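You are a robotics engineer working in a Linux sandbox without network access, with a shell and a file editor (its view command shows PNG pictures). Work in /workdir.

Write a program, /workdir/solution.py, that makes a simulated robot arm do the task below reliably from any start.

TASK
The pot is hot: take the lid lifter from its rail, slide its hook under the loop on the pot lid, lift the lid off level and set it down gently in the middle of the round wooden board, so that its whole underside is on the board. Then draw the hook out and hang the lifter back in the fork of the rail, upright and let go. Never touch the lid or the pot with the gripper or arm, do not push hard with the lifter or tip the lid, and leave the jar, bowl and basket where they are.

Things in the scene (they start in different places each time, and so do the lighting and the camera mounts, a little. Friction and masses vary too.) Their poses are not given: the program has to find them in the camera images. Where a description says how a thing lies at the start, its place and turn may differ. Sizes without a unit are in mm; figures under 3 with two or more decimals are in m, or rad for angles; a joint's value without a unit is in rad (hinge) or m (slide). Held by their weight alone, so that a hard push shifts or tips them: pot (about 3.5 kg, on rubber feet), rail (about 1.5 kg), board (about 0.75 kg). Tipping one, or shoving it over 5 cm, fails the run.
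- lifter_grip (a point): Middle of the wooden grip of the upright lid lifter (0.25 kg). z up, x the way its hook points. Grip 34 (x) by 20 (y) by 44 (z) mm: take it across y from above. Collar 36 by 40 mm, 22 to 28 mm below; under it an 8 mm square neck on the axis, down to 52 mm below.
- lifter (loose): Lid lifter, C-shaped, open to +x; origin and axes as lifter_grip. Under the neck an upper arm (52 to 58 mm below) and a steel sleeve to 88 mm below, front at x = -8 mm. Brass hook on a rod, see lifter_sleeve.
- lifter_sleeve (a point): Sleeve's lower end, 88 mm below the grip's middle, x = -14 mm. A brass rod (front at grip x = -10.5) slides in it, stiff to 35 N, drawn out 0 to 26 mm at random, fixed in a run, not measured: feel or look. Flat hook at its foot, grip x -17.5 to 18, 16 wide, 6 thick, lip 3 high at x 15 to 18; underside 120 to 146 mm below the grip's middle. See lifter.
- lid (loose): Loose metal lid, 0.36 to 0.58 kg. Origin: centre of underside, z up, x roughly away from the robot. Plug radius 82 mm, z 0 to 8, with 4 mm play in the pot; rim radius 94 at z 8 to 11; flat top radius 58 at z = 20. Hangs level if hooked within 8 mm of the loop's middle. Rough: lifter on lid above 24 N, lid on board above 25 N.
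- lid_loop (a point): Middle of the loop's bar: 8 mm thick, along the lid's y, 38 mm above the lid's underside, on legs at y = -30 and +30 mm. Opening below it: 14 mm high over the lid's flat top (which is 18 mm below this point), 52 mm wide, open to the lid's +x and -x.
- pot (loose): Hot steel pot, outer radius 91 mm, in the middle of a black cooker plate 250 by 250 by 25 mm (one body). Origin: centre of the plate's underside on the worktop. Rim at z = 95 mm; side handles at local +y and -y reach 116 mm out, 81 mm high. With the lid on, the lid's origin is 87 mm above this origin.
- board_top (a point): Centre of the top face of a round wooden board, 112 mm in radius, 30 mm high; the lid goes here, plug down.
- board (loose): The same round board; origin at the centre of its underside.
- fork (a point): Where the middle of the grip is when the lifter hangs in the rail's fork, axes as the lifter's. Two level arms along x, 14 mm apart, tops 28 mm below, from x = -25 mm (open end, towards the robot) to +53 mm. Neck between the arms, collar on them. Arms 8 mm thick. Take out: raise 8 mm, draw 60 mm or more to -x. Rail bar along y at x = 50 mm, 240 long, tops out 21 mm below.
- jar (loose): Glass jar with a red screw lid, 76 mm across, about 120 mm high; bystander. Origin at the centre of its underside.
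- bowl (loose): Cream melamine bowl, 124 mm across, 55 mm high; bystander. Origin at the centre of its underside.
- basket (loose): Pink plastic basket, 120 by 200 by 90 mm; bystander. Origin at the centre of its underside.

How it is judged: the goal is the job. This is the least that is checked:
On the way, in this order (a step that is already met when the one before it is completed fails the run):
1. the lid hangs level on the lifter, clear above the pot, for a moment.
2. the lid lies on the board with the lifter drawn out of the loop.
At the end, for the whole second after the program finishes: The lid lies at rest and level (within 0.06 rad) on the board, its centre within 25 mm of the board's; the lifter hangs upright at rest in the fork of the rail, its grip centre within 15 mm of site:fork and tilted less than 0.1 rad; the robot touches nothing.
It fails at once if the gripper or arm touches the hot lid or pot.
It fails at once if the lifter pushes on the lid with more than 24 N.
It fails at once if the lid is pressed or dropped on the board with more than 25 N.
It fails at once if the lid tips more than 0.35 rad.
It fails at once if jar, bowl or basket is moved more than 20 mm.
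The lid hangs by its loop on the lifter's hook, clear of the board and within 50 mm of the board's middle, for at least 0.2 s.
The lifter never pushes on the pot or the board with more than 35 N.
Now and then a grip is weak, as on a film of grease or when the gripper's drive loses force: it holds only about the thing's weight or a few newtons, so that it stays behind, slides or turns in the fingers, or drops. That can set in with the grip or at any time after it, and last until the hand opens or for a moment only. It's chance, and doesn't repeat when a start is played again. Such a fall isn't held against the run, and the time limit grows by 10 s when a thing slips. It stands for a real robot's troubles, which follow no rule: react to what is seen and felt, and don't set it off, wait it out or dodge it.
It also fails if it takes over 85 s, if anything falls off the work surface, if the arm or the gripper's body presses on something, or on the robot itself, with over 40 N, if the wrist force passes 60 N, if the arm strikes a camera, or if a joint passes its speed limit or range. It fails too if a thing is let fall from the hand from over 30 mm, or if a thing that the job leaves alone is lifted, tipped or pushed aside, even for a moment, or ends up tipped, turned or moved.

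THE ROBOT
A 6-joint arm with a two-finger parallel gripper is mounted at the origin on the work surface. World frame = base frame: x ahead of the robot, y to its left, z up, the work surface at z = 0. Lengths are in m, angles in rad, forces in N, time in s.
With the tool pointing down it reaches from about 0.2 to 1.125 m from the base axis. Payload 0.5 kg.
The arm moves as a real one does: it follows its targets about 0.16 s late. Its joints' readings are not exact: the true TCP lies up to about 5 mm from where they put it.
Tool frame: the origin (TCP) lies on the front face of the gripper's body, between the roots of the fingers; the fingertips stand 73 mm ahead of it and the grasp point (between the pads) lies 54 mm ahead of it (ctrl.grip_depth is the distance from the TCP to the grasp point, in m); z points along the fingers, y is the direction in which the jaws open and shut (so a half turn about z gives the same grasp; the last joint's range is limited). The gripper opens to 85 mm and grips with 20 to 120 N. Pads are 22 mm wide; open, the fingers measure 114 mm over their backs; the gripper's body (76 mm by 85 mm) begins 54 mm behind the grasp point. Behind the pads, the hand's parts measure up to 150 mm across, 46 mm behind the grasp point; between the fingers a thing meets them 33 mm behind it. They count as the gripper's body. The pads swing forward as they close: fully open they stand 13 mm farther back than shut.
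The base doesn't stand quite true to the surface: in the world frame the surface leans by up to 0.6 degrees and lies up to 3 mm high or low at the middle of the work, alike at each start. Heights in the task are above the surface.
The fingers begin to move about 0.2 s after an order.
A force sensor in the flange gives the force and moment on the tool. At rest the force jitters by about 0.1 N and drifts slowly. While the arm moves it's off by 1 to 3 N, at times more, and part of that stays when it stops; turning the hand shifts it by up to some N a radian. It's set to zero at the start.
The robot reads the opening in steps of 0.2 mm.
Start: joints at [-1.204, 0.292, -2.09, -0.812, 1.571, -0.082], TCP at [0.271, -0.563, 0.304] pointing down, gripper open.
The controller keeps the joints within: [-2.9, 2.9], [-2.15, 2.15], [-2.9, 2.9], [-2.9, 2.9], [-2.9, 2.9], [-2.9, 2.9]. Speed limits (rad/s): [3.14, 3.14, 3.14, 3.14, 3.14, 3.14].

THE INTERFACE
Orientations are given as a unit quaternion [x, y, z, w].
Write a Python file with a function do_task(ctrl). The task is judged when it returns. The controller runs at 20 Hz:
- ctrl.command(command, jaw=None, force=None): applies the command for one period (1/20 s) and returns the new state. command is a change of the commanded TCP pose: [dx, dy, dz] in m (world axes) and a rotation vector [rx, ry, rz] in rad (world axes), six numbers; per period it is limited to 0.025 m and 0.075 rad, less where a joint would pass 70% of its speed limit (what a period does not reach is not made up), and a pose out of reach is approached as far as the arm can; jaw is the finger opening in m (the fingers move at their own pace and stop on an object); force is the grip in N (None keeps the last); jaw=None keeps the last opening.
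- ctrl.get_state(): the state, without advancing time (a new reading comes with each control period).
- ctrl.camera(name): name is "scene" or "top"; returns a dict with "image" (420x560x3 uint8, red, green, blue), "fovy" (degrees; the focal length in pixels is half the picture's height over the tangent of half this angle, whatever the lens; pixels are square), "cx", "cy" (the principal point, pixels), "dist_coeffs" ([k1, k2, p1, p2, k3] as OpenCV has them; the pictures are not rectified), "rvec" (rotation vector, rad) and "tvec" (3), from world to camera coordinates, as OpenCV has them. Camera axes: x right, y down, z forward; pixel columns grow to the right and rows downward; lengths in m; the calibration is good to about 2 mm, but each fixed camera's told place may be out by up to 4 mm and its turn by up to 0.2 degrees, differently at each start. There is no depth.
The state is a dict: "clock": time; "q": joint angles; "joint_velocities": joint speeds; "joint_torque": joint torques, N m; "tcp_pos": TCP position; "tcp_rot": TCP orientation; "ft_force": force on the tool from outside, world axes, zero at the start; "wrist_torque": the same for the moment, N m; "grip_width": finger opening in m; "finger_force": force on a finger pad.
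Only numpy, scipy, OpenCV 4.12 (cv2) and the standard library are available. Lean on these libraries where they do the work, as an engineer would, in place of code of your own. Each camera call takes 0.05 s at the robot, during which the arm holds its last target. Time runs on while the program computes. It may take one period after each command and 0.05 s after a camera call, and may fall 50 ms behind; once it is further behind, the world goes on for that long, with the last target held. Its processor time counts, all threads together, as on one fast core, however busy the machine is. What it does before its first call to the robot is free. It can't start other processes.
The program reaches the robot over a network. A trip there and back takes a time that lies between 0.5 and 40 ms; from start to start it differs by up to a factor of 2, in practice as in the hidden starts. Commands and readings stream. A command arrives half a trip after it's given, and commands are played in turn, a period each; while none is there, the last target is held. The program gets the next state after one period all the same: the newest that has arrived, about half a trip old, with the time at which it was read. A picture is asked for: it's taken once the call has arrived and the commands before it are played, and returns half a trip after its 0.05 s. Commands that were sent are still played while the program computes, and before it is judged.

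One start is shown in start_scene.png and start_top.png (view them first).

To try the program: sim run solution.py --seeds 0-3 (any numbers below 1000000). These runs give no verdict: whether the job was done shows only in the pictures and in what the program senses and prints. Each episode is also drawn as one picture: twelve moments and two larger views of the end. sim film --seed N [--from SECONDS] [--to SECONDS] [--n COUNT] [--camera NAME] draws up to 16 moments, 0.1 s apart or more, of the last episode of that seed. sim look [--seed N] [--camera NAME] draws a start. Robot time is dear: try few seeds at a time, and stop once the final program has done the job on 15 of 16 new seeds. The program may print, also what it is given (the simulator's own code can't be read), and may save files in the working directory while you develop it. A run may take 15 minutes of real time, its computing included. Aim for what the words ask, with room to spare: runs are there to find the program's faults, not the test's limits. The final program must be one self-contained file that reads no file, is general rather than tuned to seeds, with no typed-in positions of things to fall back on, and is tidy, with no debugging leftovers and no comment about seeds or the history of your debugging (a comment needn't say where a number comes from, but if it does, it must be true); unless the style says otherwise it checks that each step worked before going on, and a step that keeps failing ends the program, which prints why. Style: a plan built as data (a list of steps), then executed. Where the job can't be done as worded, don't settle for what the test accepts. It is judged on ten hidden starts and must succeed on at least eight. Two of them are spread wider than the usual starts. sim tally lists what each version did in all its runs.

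View /workdir/start_scene.png

View /workdir/start_top.png

```bash
cd /workdir; ls -la; sim --help; sim run --help; sim film --help; sim look --help; nproc; python3 -c "import cv2,scipy,numpy;print(cv2.__version__,scipy.__version__,numpy.__version__)"
```

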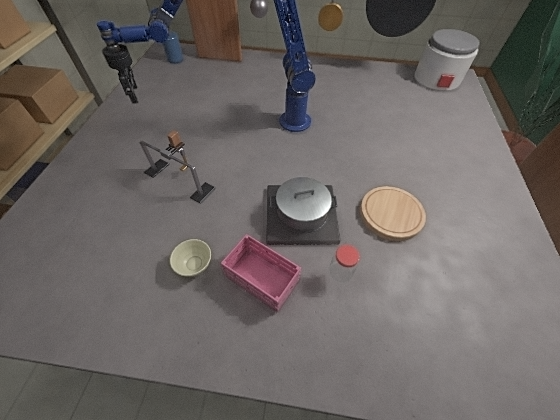

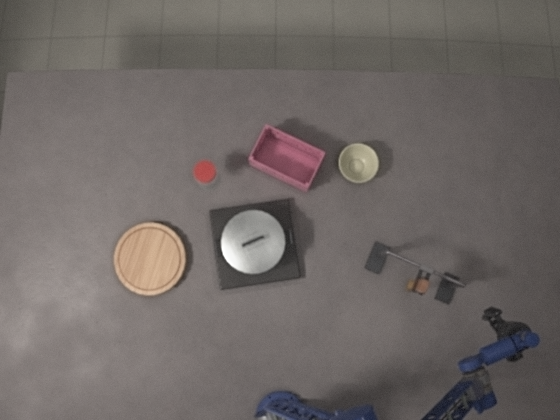

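```text
total 608
drwxr-xr-x  3 agent agent   4096 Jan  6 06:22 .
drwxr-xr-x 23 root  root    4096 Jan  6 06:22 ..
drwxr-xr-x  2 agent agent   4096 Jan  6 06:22 pics
-rw-r--r--  1 agent agent 319493 Jan  1  1970 start_scene.png
-rw-r--r--  1 agent agent 284415 Jan  1  1970 start_top.png
usage: sim [-h] {run,look,film,tally} ...

positional arguments:
  {run,look,film,tally}

options:
  -h, --help            show this help message and exit
usage: sim run [-h] [--seeds SEEDS] [--film] program

positional arguments:
  program

options:
  -h, --help     show this help message and exit
  --seeds SEEDS
  --film
usage: sim film [-h] [--seed SEED] [--from START] [--to STOP] [--n N]
                [--camera CAMERA]

options:
  -h, --help       show this help message and exit
  --seed SEED
  --from START
  --to STOP
  --n N
  --camera CAMERA
usage: sim look [-h] [--seed SEED] [--camera CAMERA]

options:
  -h, --help       show this help message and exit
  --seed SEED
  --camera CAMERA
4
4.12.0 1.16.1 2.3.5
```

```bash
cd /workdir; mkdir -p data; cat > grab.py <<'E'
import numpy as np, pickle, os, time
def do_task(ctrl):
    s=ctrl.get_state()
    d={'state':s,'scene':[ctrl.camera('scene') for _ in range(4)],'top':[ctrl.camera('top') for _ in range(4)]}
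    n=len([f for f in os.listdir('data') if f.startswith('g')])
    pickle.dump(d,open('data/g%d.pkl'%n,'wb'))
    print(n,s,ctrl.grip_depth,[a for a in dir(ctrl) if a[0]!='_'])
    for c in('scene','top'): print({k:v for k,v in d[c][0].items() if k!='image'})
E
sim run grab.py --seeds 0-3; ls data pics
```

```text
seed 0: ran (1.82 s)
  peaks (forces smoothed over 0.04 s; joint_speed as a share of its limit): {'wrist_N': 0.15, 'joint_speed': 0.0}
  printed:
    2 {'clock': 0.0, 'q': array([-1.20381281,  0.29268062, -2.09158953, -0.81105621,  1.57080407,
           -0.08185836]), 'joint_velocities': array([ 3.19632438e-04,  1.44197628e-05, -2.36961669e-03,  7.68796705e-04,
           -7.83414310e-04, -4.62481372e-04]), 'joint_torque': array([-1.14564291e-01, -2.29516512e+01,  1.31188698e+01, -1.76880691e+00,
           -9.94681617e-03,  8.74480974e-03]), 'tcp_pos': array([ 0.27097788, -0.56257704,  0.30282089]), 'tcp_rot': array([ 8.46734995e-01, -5.32013521e-01, -9.65204912e-04, -7.27738007e-04]), 'ft_force': array([0., 0., 0.]), 'wrist_torque': array([-8.13700870e-05, -1.14490312e-03,  6.92563804e-04]), 'finger_force': 0.0, 'grip_width': 0.085409} 0.0539 ['IKError', 'camera', 'command', 'get_state', 'grip_depth']
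    {'fovy': 71.75526807464423, 'cx': 280.62214690076485, 'cy': 210.67948819903617, 'dist_coeffs': array([0.01456654, 0.        , 0.        , 0.        , 0.        ]), 'rvec': array([ 1.77515747,  1.95728926, -0.63784789]), 'tvec': array([ 0.05700648, -0.40914358,  1.38695624])}
    {'fovy': 42.95847782826524, 'cx': 278.641013546241, 'cy': 210.9705134964164, 'dist_coeffs': array([-0.14844305,  0.        ,  0.        ,  0.        ,  0.        ]), 'rvec': array([ 2.15377754, -2.12680358,  0.17041447]), 'tvec': array([-0.00375184,  0.61429465,  1.56254891])}
seed 1: ran (1.84 s)
  peaks (forces smoothed over 0.04 s; joint_speed as a share of its limit): {'wrist_N': 0.15, 'joint_speed': 0.0}
  printed:
    3 {'clock': 0.0, 'q': array([-1.20378564,  0.29270552, -2.09162743, -0.81108326,  1.57081175,
           -0.08178648]), 'joint_velocities': array([-0.00032335,  0.00046768, -0.00223248,  0.00111707,  0.0010058 ,
            0.00034881]), 'joint_torque': array([-1.09815965e-01, -2.29803643e+01,  1.31297071e+01, -1.76555512e+00,
            1.42495933e-02,  2.03769083e-02]), 'tcp_pos': array([ 0.27098963, -0.5625575 ,  0.30279186]), 'tcp_rot': array([ 8.46723082e-01, -5.32032440e-01, -9.77248710e-04, -7.41477825e-04]), 'ft_force': array([0., 0., 0.]), 'wrist_torque': array([0.01327008, 0.00884621, 0.00500031]), 'finger_force': 0.0, 'grip_width': 0.085409} 0.0539 ['IKError', 'camera', 'command', 'get_state', 'grip_depth']
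    {'fovy': 71.75526807464423, 'cx': 280.62214690076485, 'cy': 210.67948819903617, 'dist_coeffs': array([0.01456654, 0.        , 0.        , 0.        , 0.        ]), 'rvec': array([ 1.78776034,  2.00831356, -0.62897893]), 'tvec': array([ 0.07764872, -0.44838996,  1.36208719])}
    {'fovy': 42.95847782826524, 'cx': 278.641013546241, 'cy': 210.9705134964164, 'dist_coeffs': array([-0.14844305,  0.        ,  0.        ,  0.        ,  0.        ]), 'rvec': array([ 2.16383764, -2.13011054,  0.19585514]), 'tvec': array([-0.01608432,  0.61960497,  1.54364838])}
seed 2: ran (1.78 s)
  peaks (forces smoothed over 0.04 s; joint_speed as a share of its limit): {'wrist_N': 0.15, 'joint_speed': 0.0}
  printed:
    1 {'clock': 0.0, 'q': array([-1.20374906,  0.29270646, -2.09160995, -0.81105875,  1.57078218,
           -0.08176468]), 'joint_velocities': array([-0.0004393 , -0.00011285, -0.00084721,  0.00149125,  0.00055527,
           -0.00114617]), 'joint_torque': array([-1.14485630e-01, -2.29996655e+01,  1.31180141e+01, -1.76924343e+00,
           -7.95996636e-03, -1.57865464e-02]), 'tcp_pos': array([ 0.27100814, -0.56255364,  0.30279576]), 'tcp_rot': array([ 8.46727018e-01, -5.32026166e-01, -9.89319977e-04, -7.32004586e-04]), 'ft_force': array([0., 0., 0.]), 'wrist_torque': array([-0.00020371,  0.00192785,  0.00145378]), 'finger_force': 0.0, 'grip_width': 0.085409} 0.0539 ['IKError', 'camera', 'command', 'get_state', 'grip_depth']
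    {'fovy': 71.75526807464423, 'cx': 280.62214690076485, 'cy': 210.67948819903617, 'dist_coeffs': array([0.01456654, 0.        , 0.        , 0.        , 0.        ]), 'rvec': array([ 1.75635727,  1.99659314, -0.62620533]), 'tvec': array([ 0.05702642, -0.41398434,  1.36207517])}
    {'fovy': 42.95847782826524, 'cx': 278.641013546241, 'cy': 210.9705134964164, 'dist_coeffs': array([-0.14844305,  0.        ,  0.        ,  0.        ,  0.        ]), 'rvec': array([ 2.13178445, -2.12921911,  0.1437305 ]), 'tvec': array([0.03042243, 0.60755097, 1.54606978])}
seed 3: ran (1.84 s)
  peaks (forces smoothed over 0.04 s; joint_speed as a share of its limit): {'wrist_N': 0.15, 'joint_speed': 0.0}
  printed:
    0 {'clock': 0.0, 'q': array([-1.20377542,  0.29270157, -2.09163709, -0.81106184,  1.57084832,
           -0.0818008 ]), 'joint_velocities': array([-0.00059242,  0.00076834, -0.00133673,  0.00167633, -0.00019181,
           -0.00092782]), 'joint_torque': array([-1.32812233e-01, -2.30320936e+01,  1.31130811e+01, -1.74467776e+00,
            2.37273595e-03, -3.15386499e-03]), 'tcp_pos': array([ 0.27099733, -0.56254563,  0.30278673]), 'tcp_rot': array([ 8.46729584e-01, -5.32022061e-01, -9.77143926e-04, -7.64249001e-04]), 'ft_force': array([0., 0., 0.]), 'wrist_torque': array([-0.0104468 ,  0.00163626,  0.00796386]), 'finger_force': 0.0, 'grip_width': 0.085409} 0.0539 ['IKError', 'camera', 'command', 'get_state', 'grip_depth']
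    {'fovy': 71.75526807464423, 'cx': 280.62214690076485, 'cy': 210.67948819903617, 'dist_coeffs': array([0.01456654, 0.        , 0.        , 0.        , 0.        ]), 'rvec': array([ 1.73843804,  2.00612394, -0.66208373]), 'tvec': array([ 0.09432894, -0.40242427,  1.37737241])}
    {'fovy': 42.95847782826524, 'cx': 278.641013546241, 'cy': 210.9705134964164, 'dist_coeffs': array([-0.14844305,  0.        ,  0.        ,  0.        ,  0.        ]), 'rvec': array([ 2.17088678, -2.13916456,  0.1339797 ]), 'tvec': array([-0.00991508,  0.59440802,  1.59333831])}
4 run
data:
g0.pkl
g1.pkl
g2.pkl
g3.pkl

pics:
```

```bash
cd /workdir; mv data/g2.pkl data/s0.pkl; mv data/g3.pkl data/s1.pkl; mv data/g1.pkl data/s2.pkl; mv data/g0.pkl data/s3.pkl
cat > v.py <<'E'
import pickle,cv2,numpy as np
rows=[]
for i in range(4):
    d=pickle.load(open(f'data/s{i}.pkl','rb'))
    r=[]
    for c in('scene','top'):
        ims=np.array([x['image'] for x in d[c]],float)
        print(i,c,ims.std(0,ddof=1).mean(), -cv2.Rodrigues(d[c][0]['rvec'])[0].T@d[c][0]['tvec'])
        r.append(ims.mean(0).astype('uint8'))
    rows.append(np.hstack(r))
cv2.imwrite('pics/all.png',np.vstack(rows)[...,::-1])
E
python3 v.py; sim look --seed 4; ls pics . ; sim tally
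```

View /workdir/pics/all.png

```text
0 scene 2.172941108332063 [1.15040963 0.05169071 0.87645967]
0 top 1.8772774805120984 [0.36205732 0.00512242 1.63945702]
1 scene 2.026762687194513 [1.13367427 0.07185817 0.87862588]
1 top 1.9311936308956403 [0.36404386 0.02501717 1.62291883]
2 scene 2.145955217314991 [1.12360536 0.07631151 0.87268056]
2 top 1.8745184686406073 [ 0.36011866 -0.00268661  1.62193798]
3 scene 2.1295520757660245 [1.13995614 0.0756507  0.87336989]
3 top 1.88486321413788 [ 0.38894588 -0.00627312  1.6555446 ]
picture: /workdir/pics/look_1.png
.:
data
grab.py
pics
start_scene.png
start_top.png
v.py

pics:
all.png
look_1.png
version 1, grab.py: 4 runs, on seeds 0-3; peak wrist force 0 N, highest fall 0 mm, largest shift of a thing to be left alone 0 mm
The program as it stands hasn't run.
```

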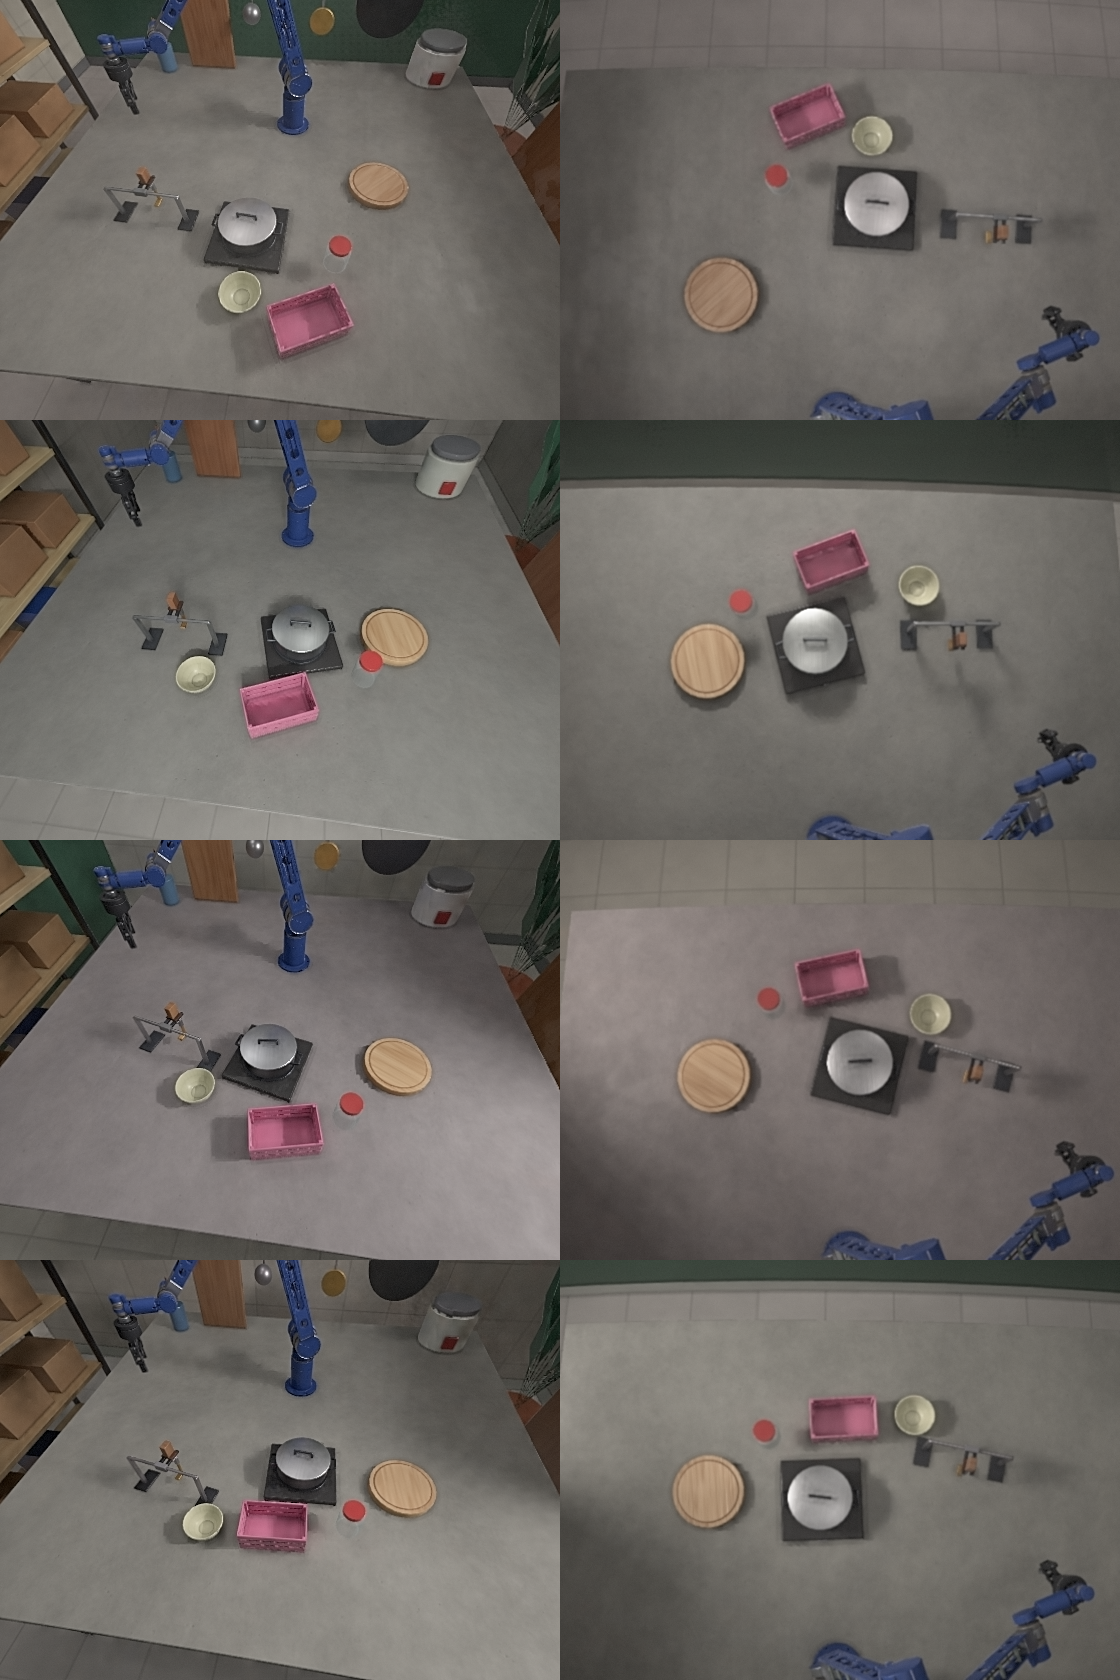

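```bash
cd /workdir; cat > v.py <<'E'
import pickle,cv2,numpy as np
C={'scene':[(150,195),(178,200),(175,195),(172,210)],'top':[(432,225),(392,213),(410,228),(403,200)]}
L={'scene':[(247,225),(300,212),(268,212),(303,205)],'top':[(316,205),(255,220),(299,222),(260,237)]}
for nm,T in(('rail',C),('lid',L)):
  rows=[]
  for i in range(4):
    d=pickle.load(open(f'data/s{i}.pkl','rb'))
    r=[]
    for c in('scene','top'):
        im=np.array([x['image'] for x in d[c]],float).mean(0)
        x,y=T[c][i]
        r.append(cv2.resize(np.clip(im[y-36:y+36,x-56:x+56]*1.3,0,255),None,fx=7,fy=7,interpolation=cv2.INTER_CUBIC).clip(0,255).astype('uint8'))
    rows.append(np.hstack(r))
  cv2.imwrite(f'pics/{nm}.png',np.vstack(rows)[...,::-1])
E
python3 v.py
```

View /workdir/pics/rail.png

View /workdir/pics/lid.png

View /workdir/pics/look_1.png

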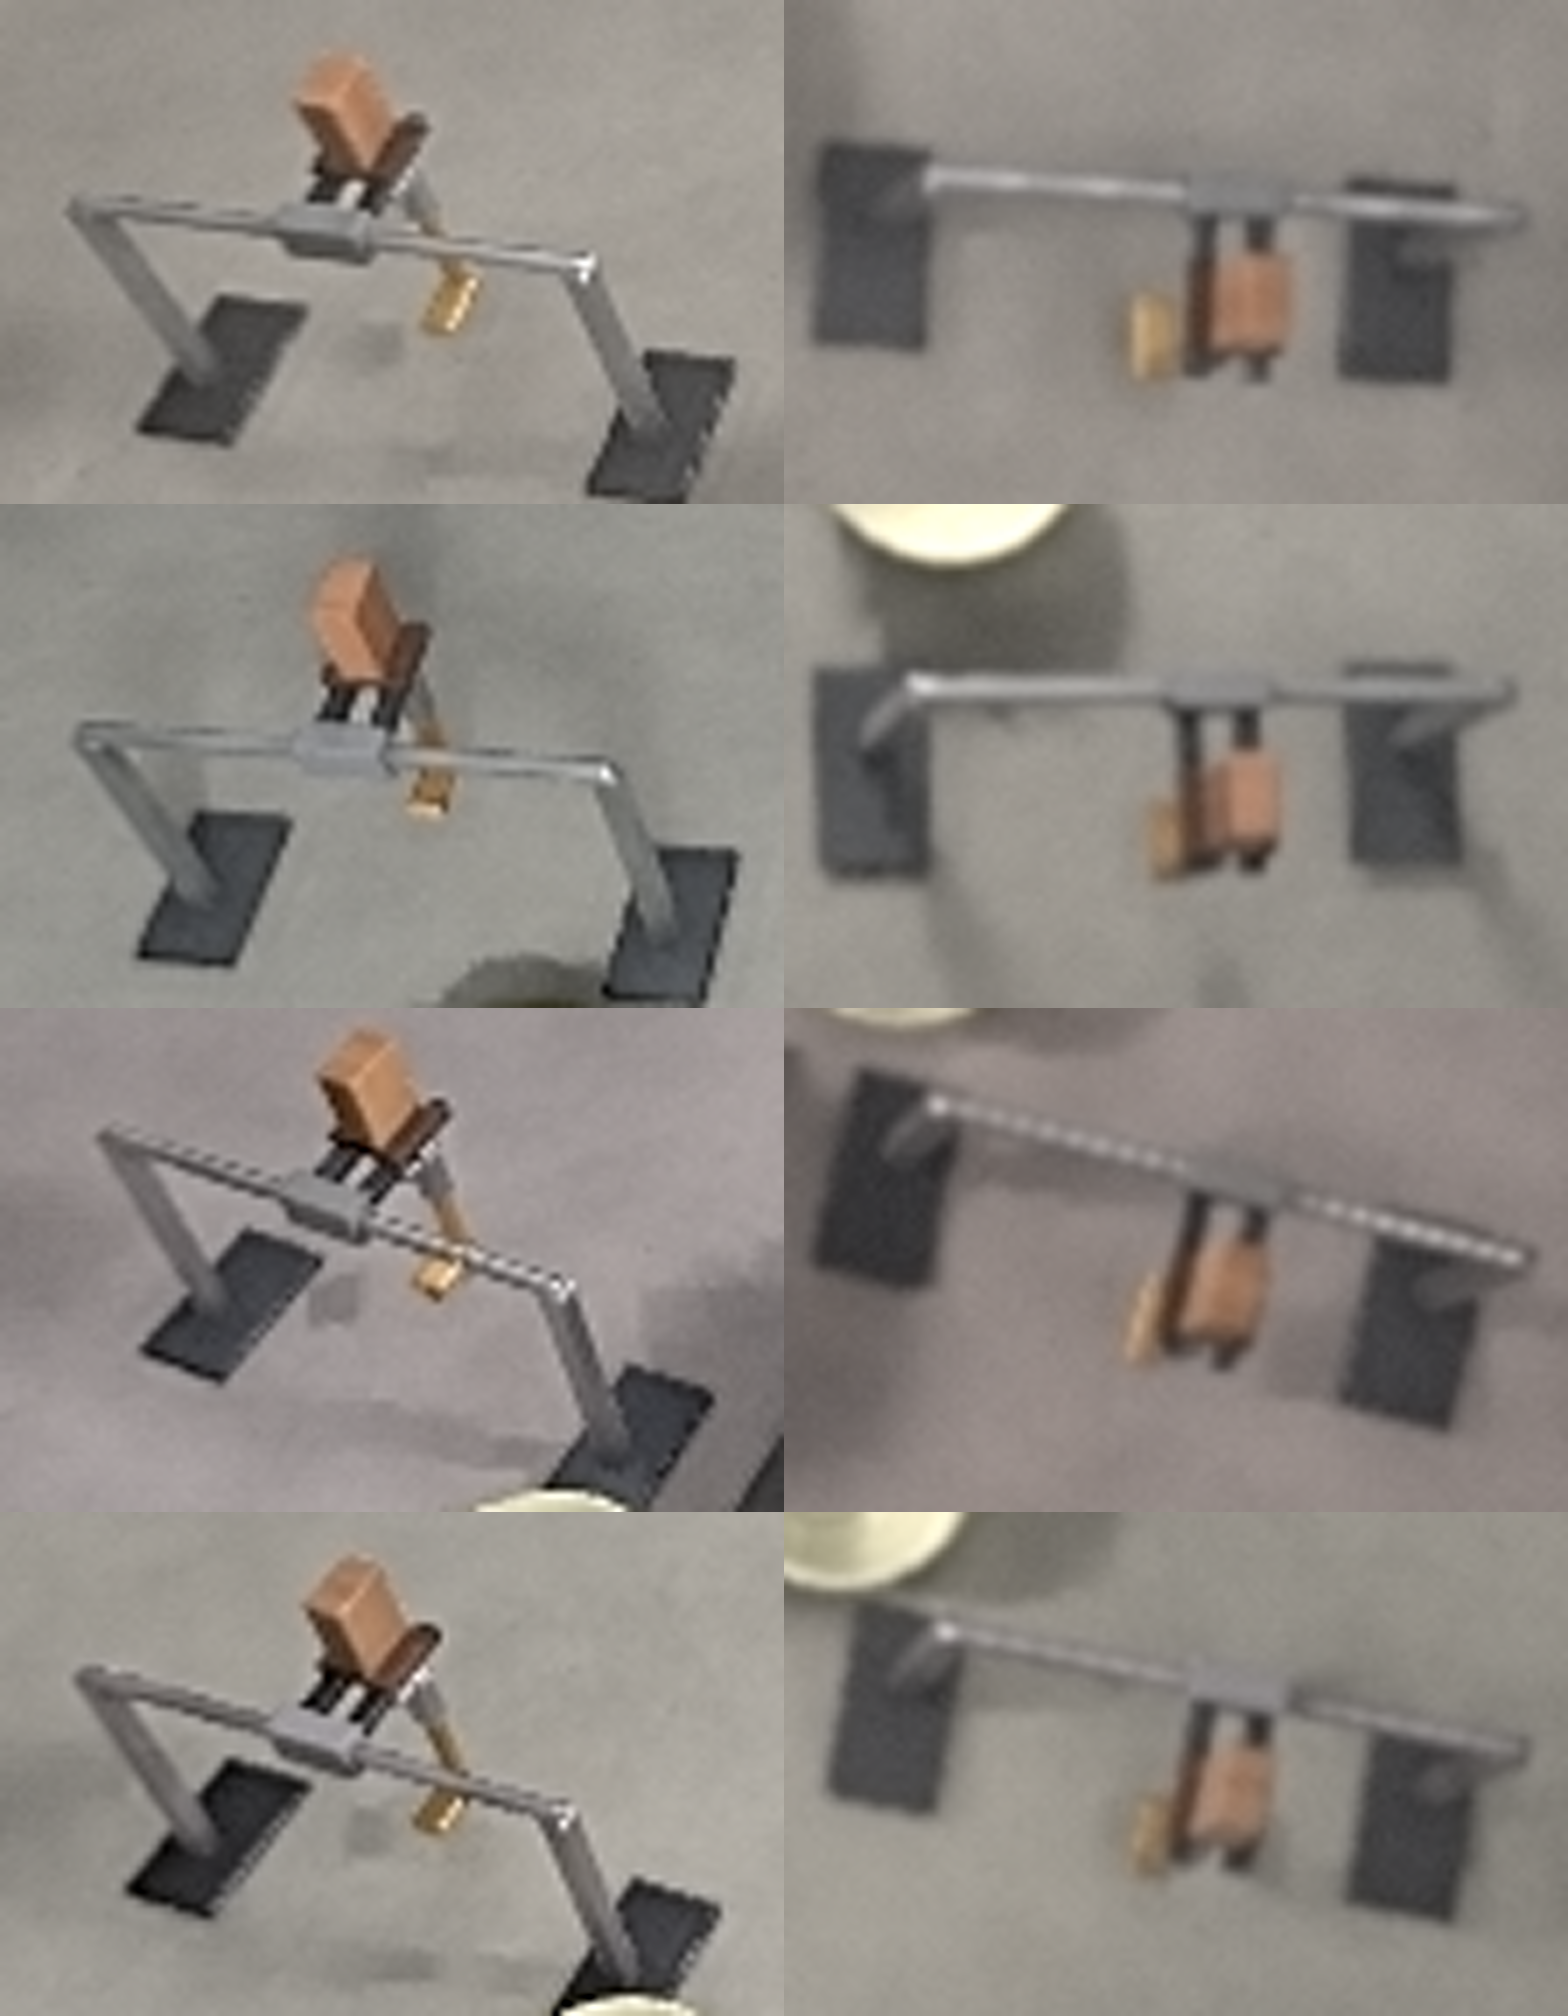

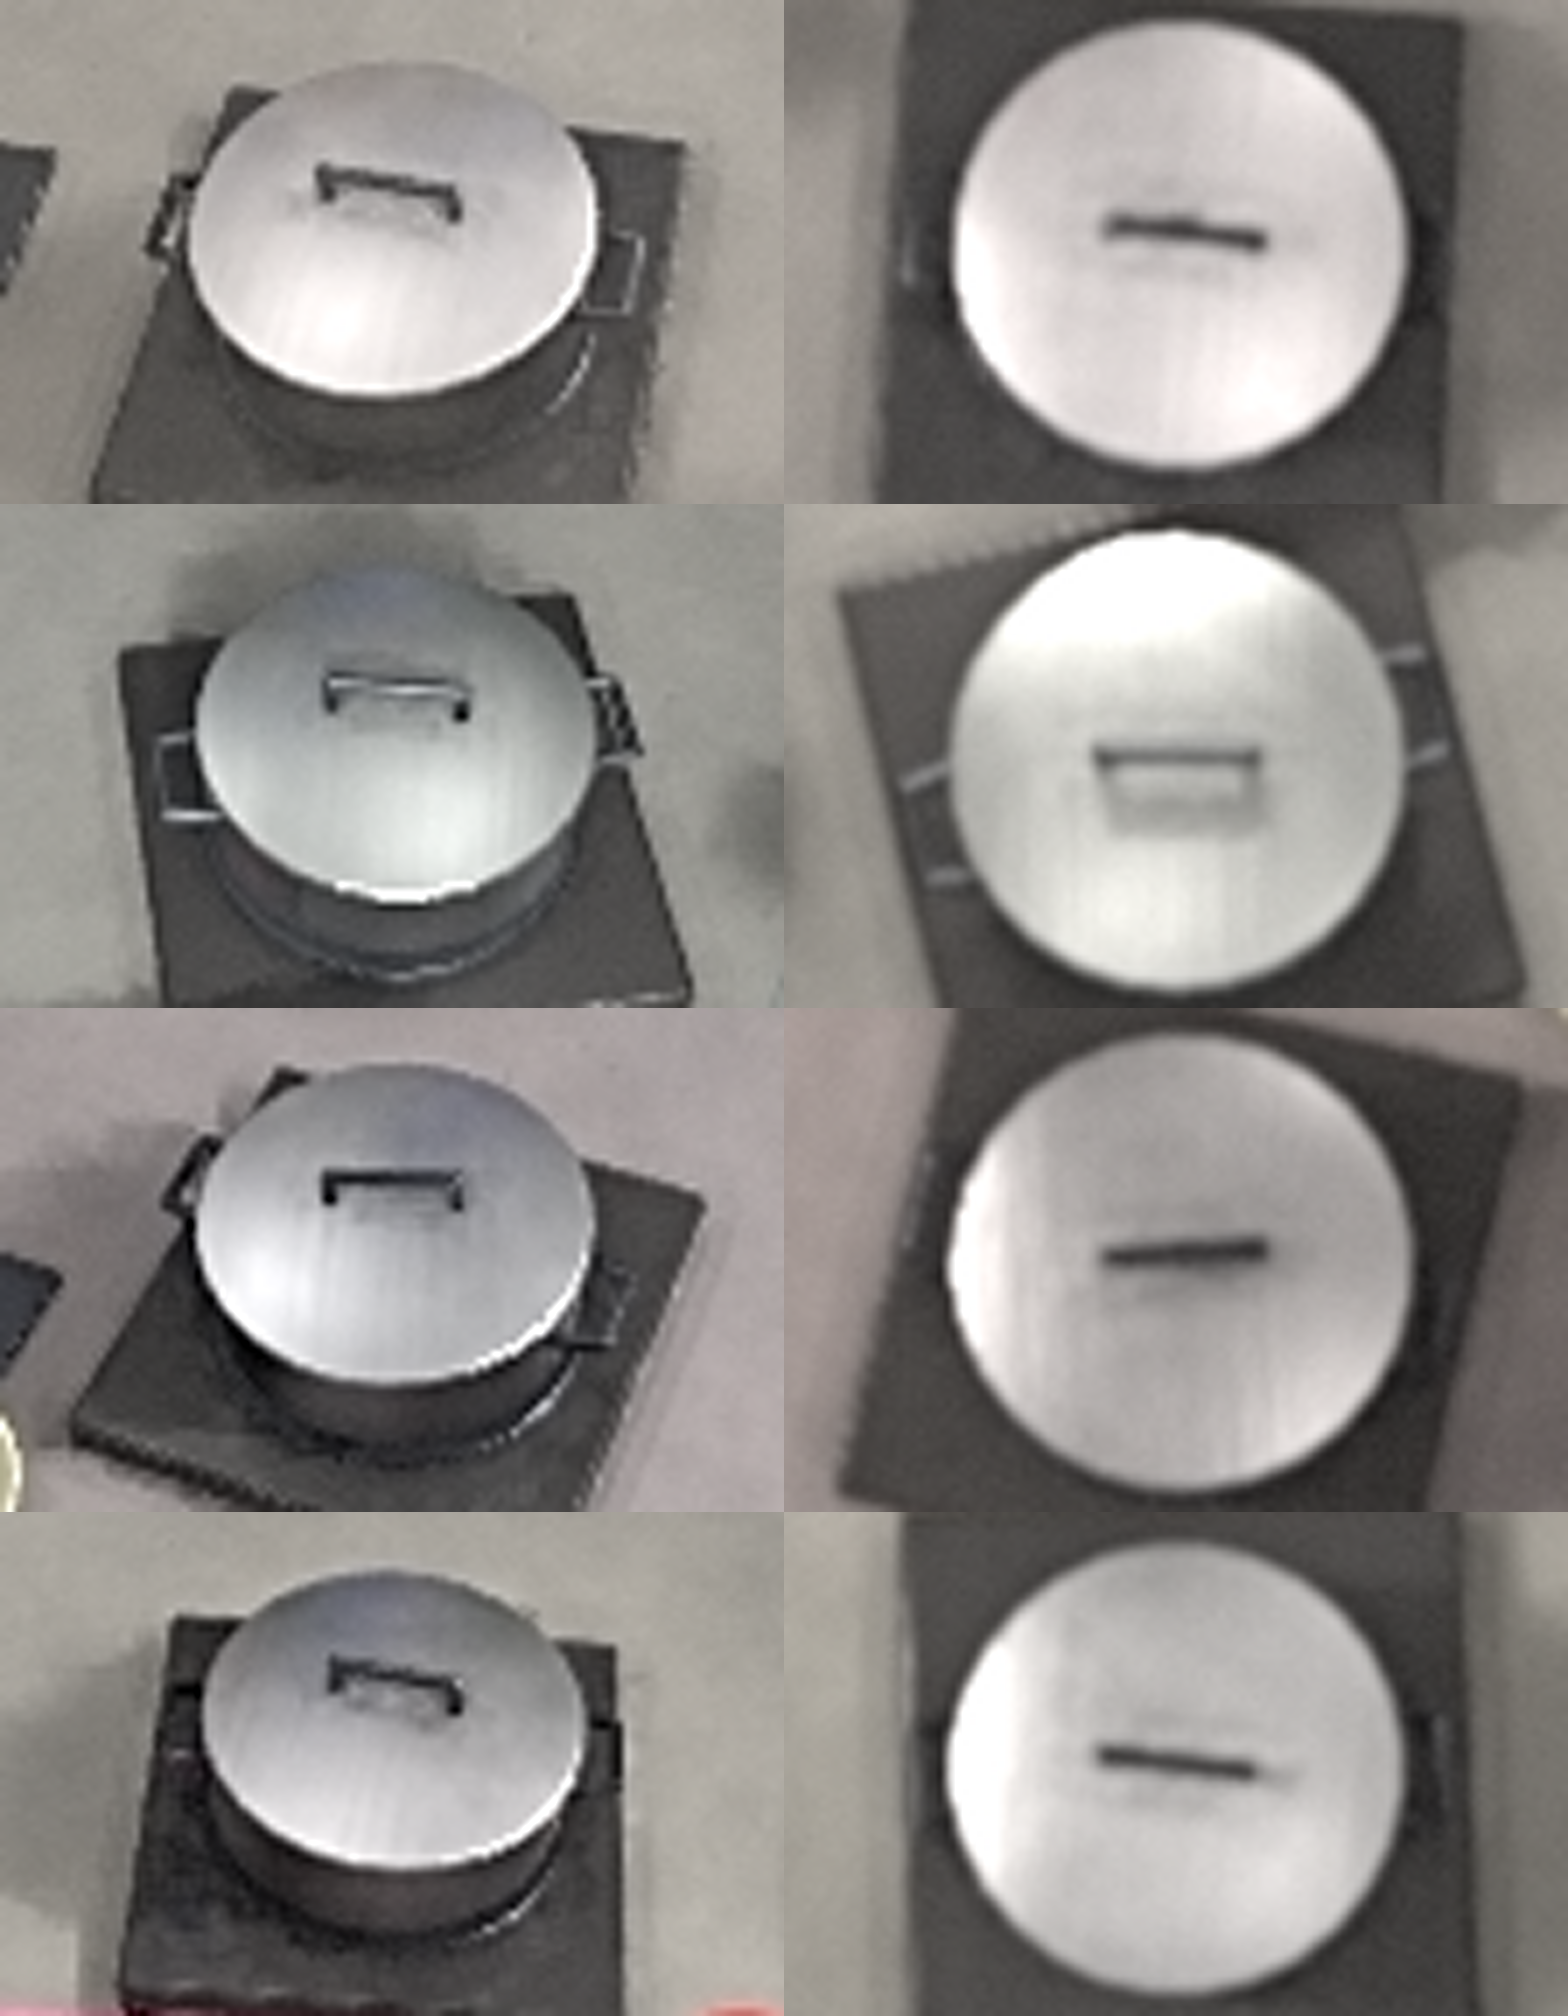

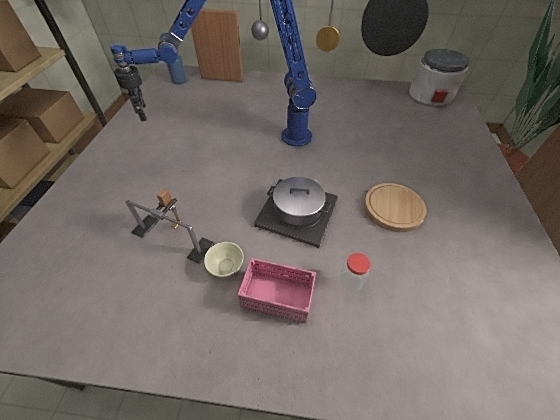

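```bash
cd /workdir; cat > grab.py <<'E'
import pickle, uuid
def do_task(ctrl):
    d={'scene':[ctrl.camera('scene') for _ in range(4)],'top':[ctrl.camera('top') for _ in range(4)]}
    n=uuid.uuid4().hex[:8]
    pickle.dump(d,open('data/%s.pkl'%n,'wb'))
    print('FILE',n)
E
sim run grab.py --seeds 4-15 | awk '/^seed/{s=$2+0} /FILE/{system("mv data/"$2".pkl data/s"s".pkl")}'; ls data
cat > v.py <<'E'
import pickle,cv2,numpy as np
ims=[pickle.load(open(f'data/s{i}.pkl','rb'))['top'][0]['image'] for i in range(4,16)]
cv2.imwrite('pics/all.png',np.vstack([np.hstack(ims[i:i+3]) for i in range(0,12,3)])[...,::-1])
E
python3 v.py
```

View /workdir/pics/all.png

```text
s0.pkl
s1.pkl
s10.pkl
s11.pkl
s12.pkl
s13.pkl
s14.pkl
s15.pkl
s2.pkl
s3.pkl
s4.pkl
s5.pkl
s6.pkl
s7.pkl
s8.pkl
s9.pkl
```

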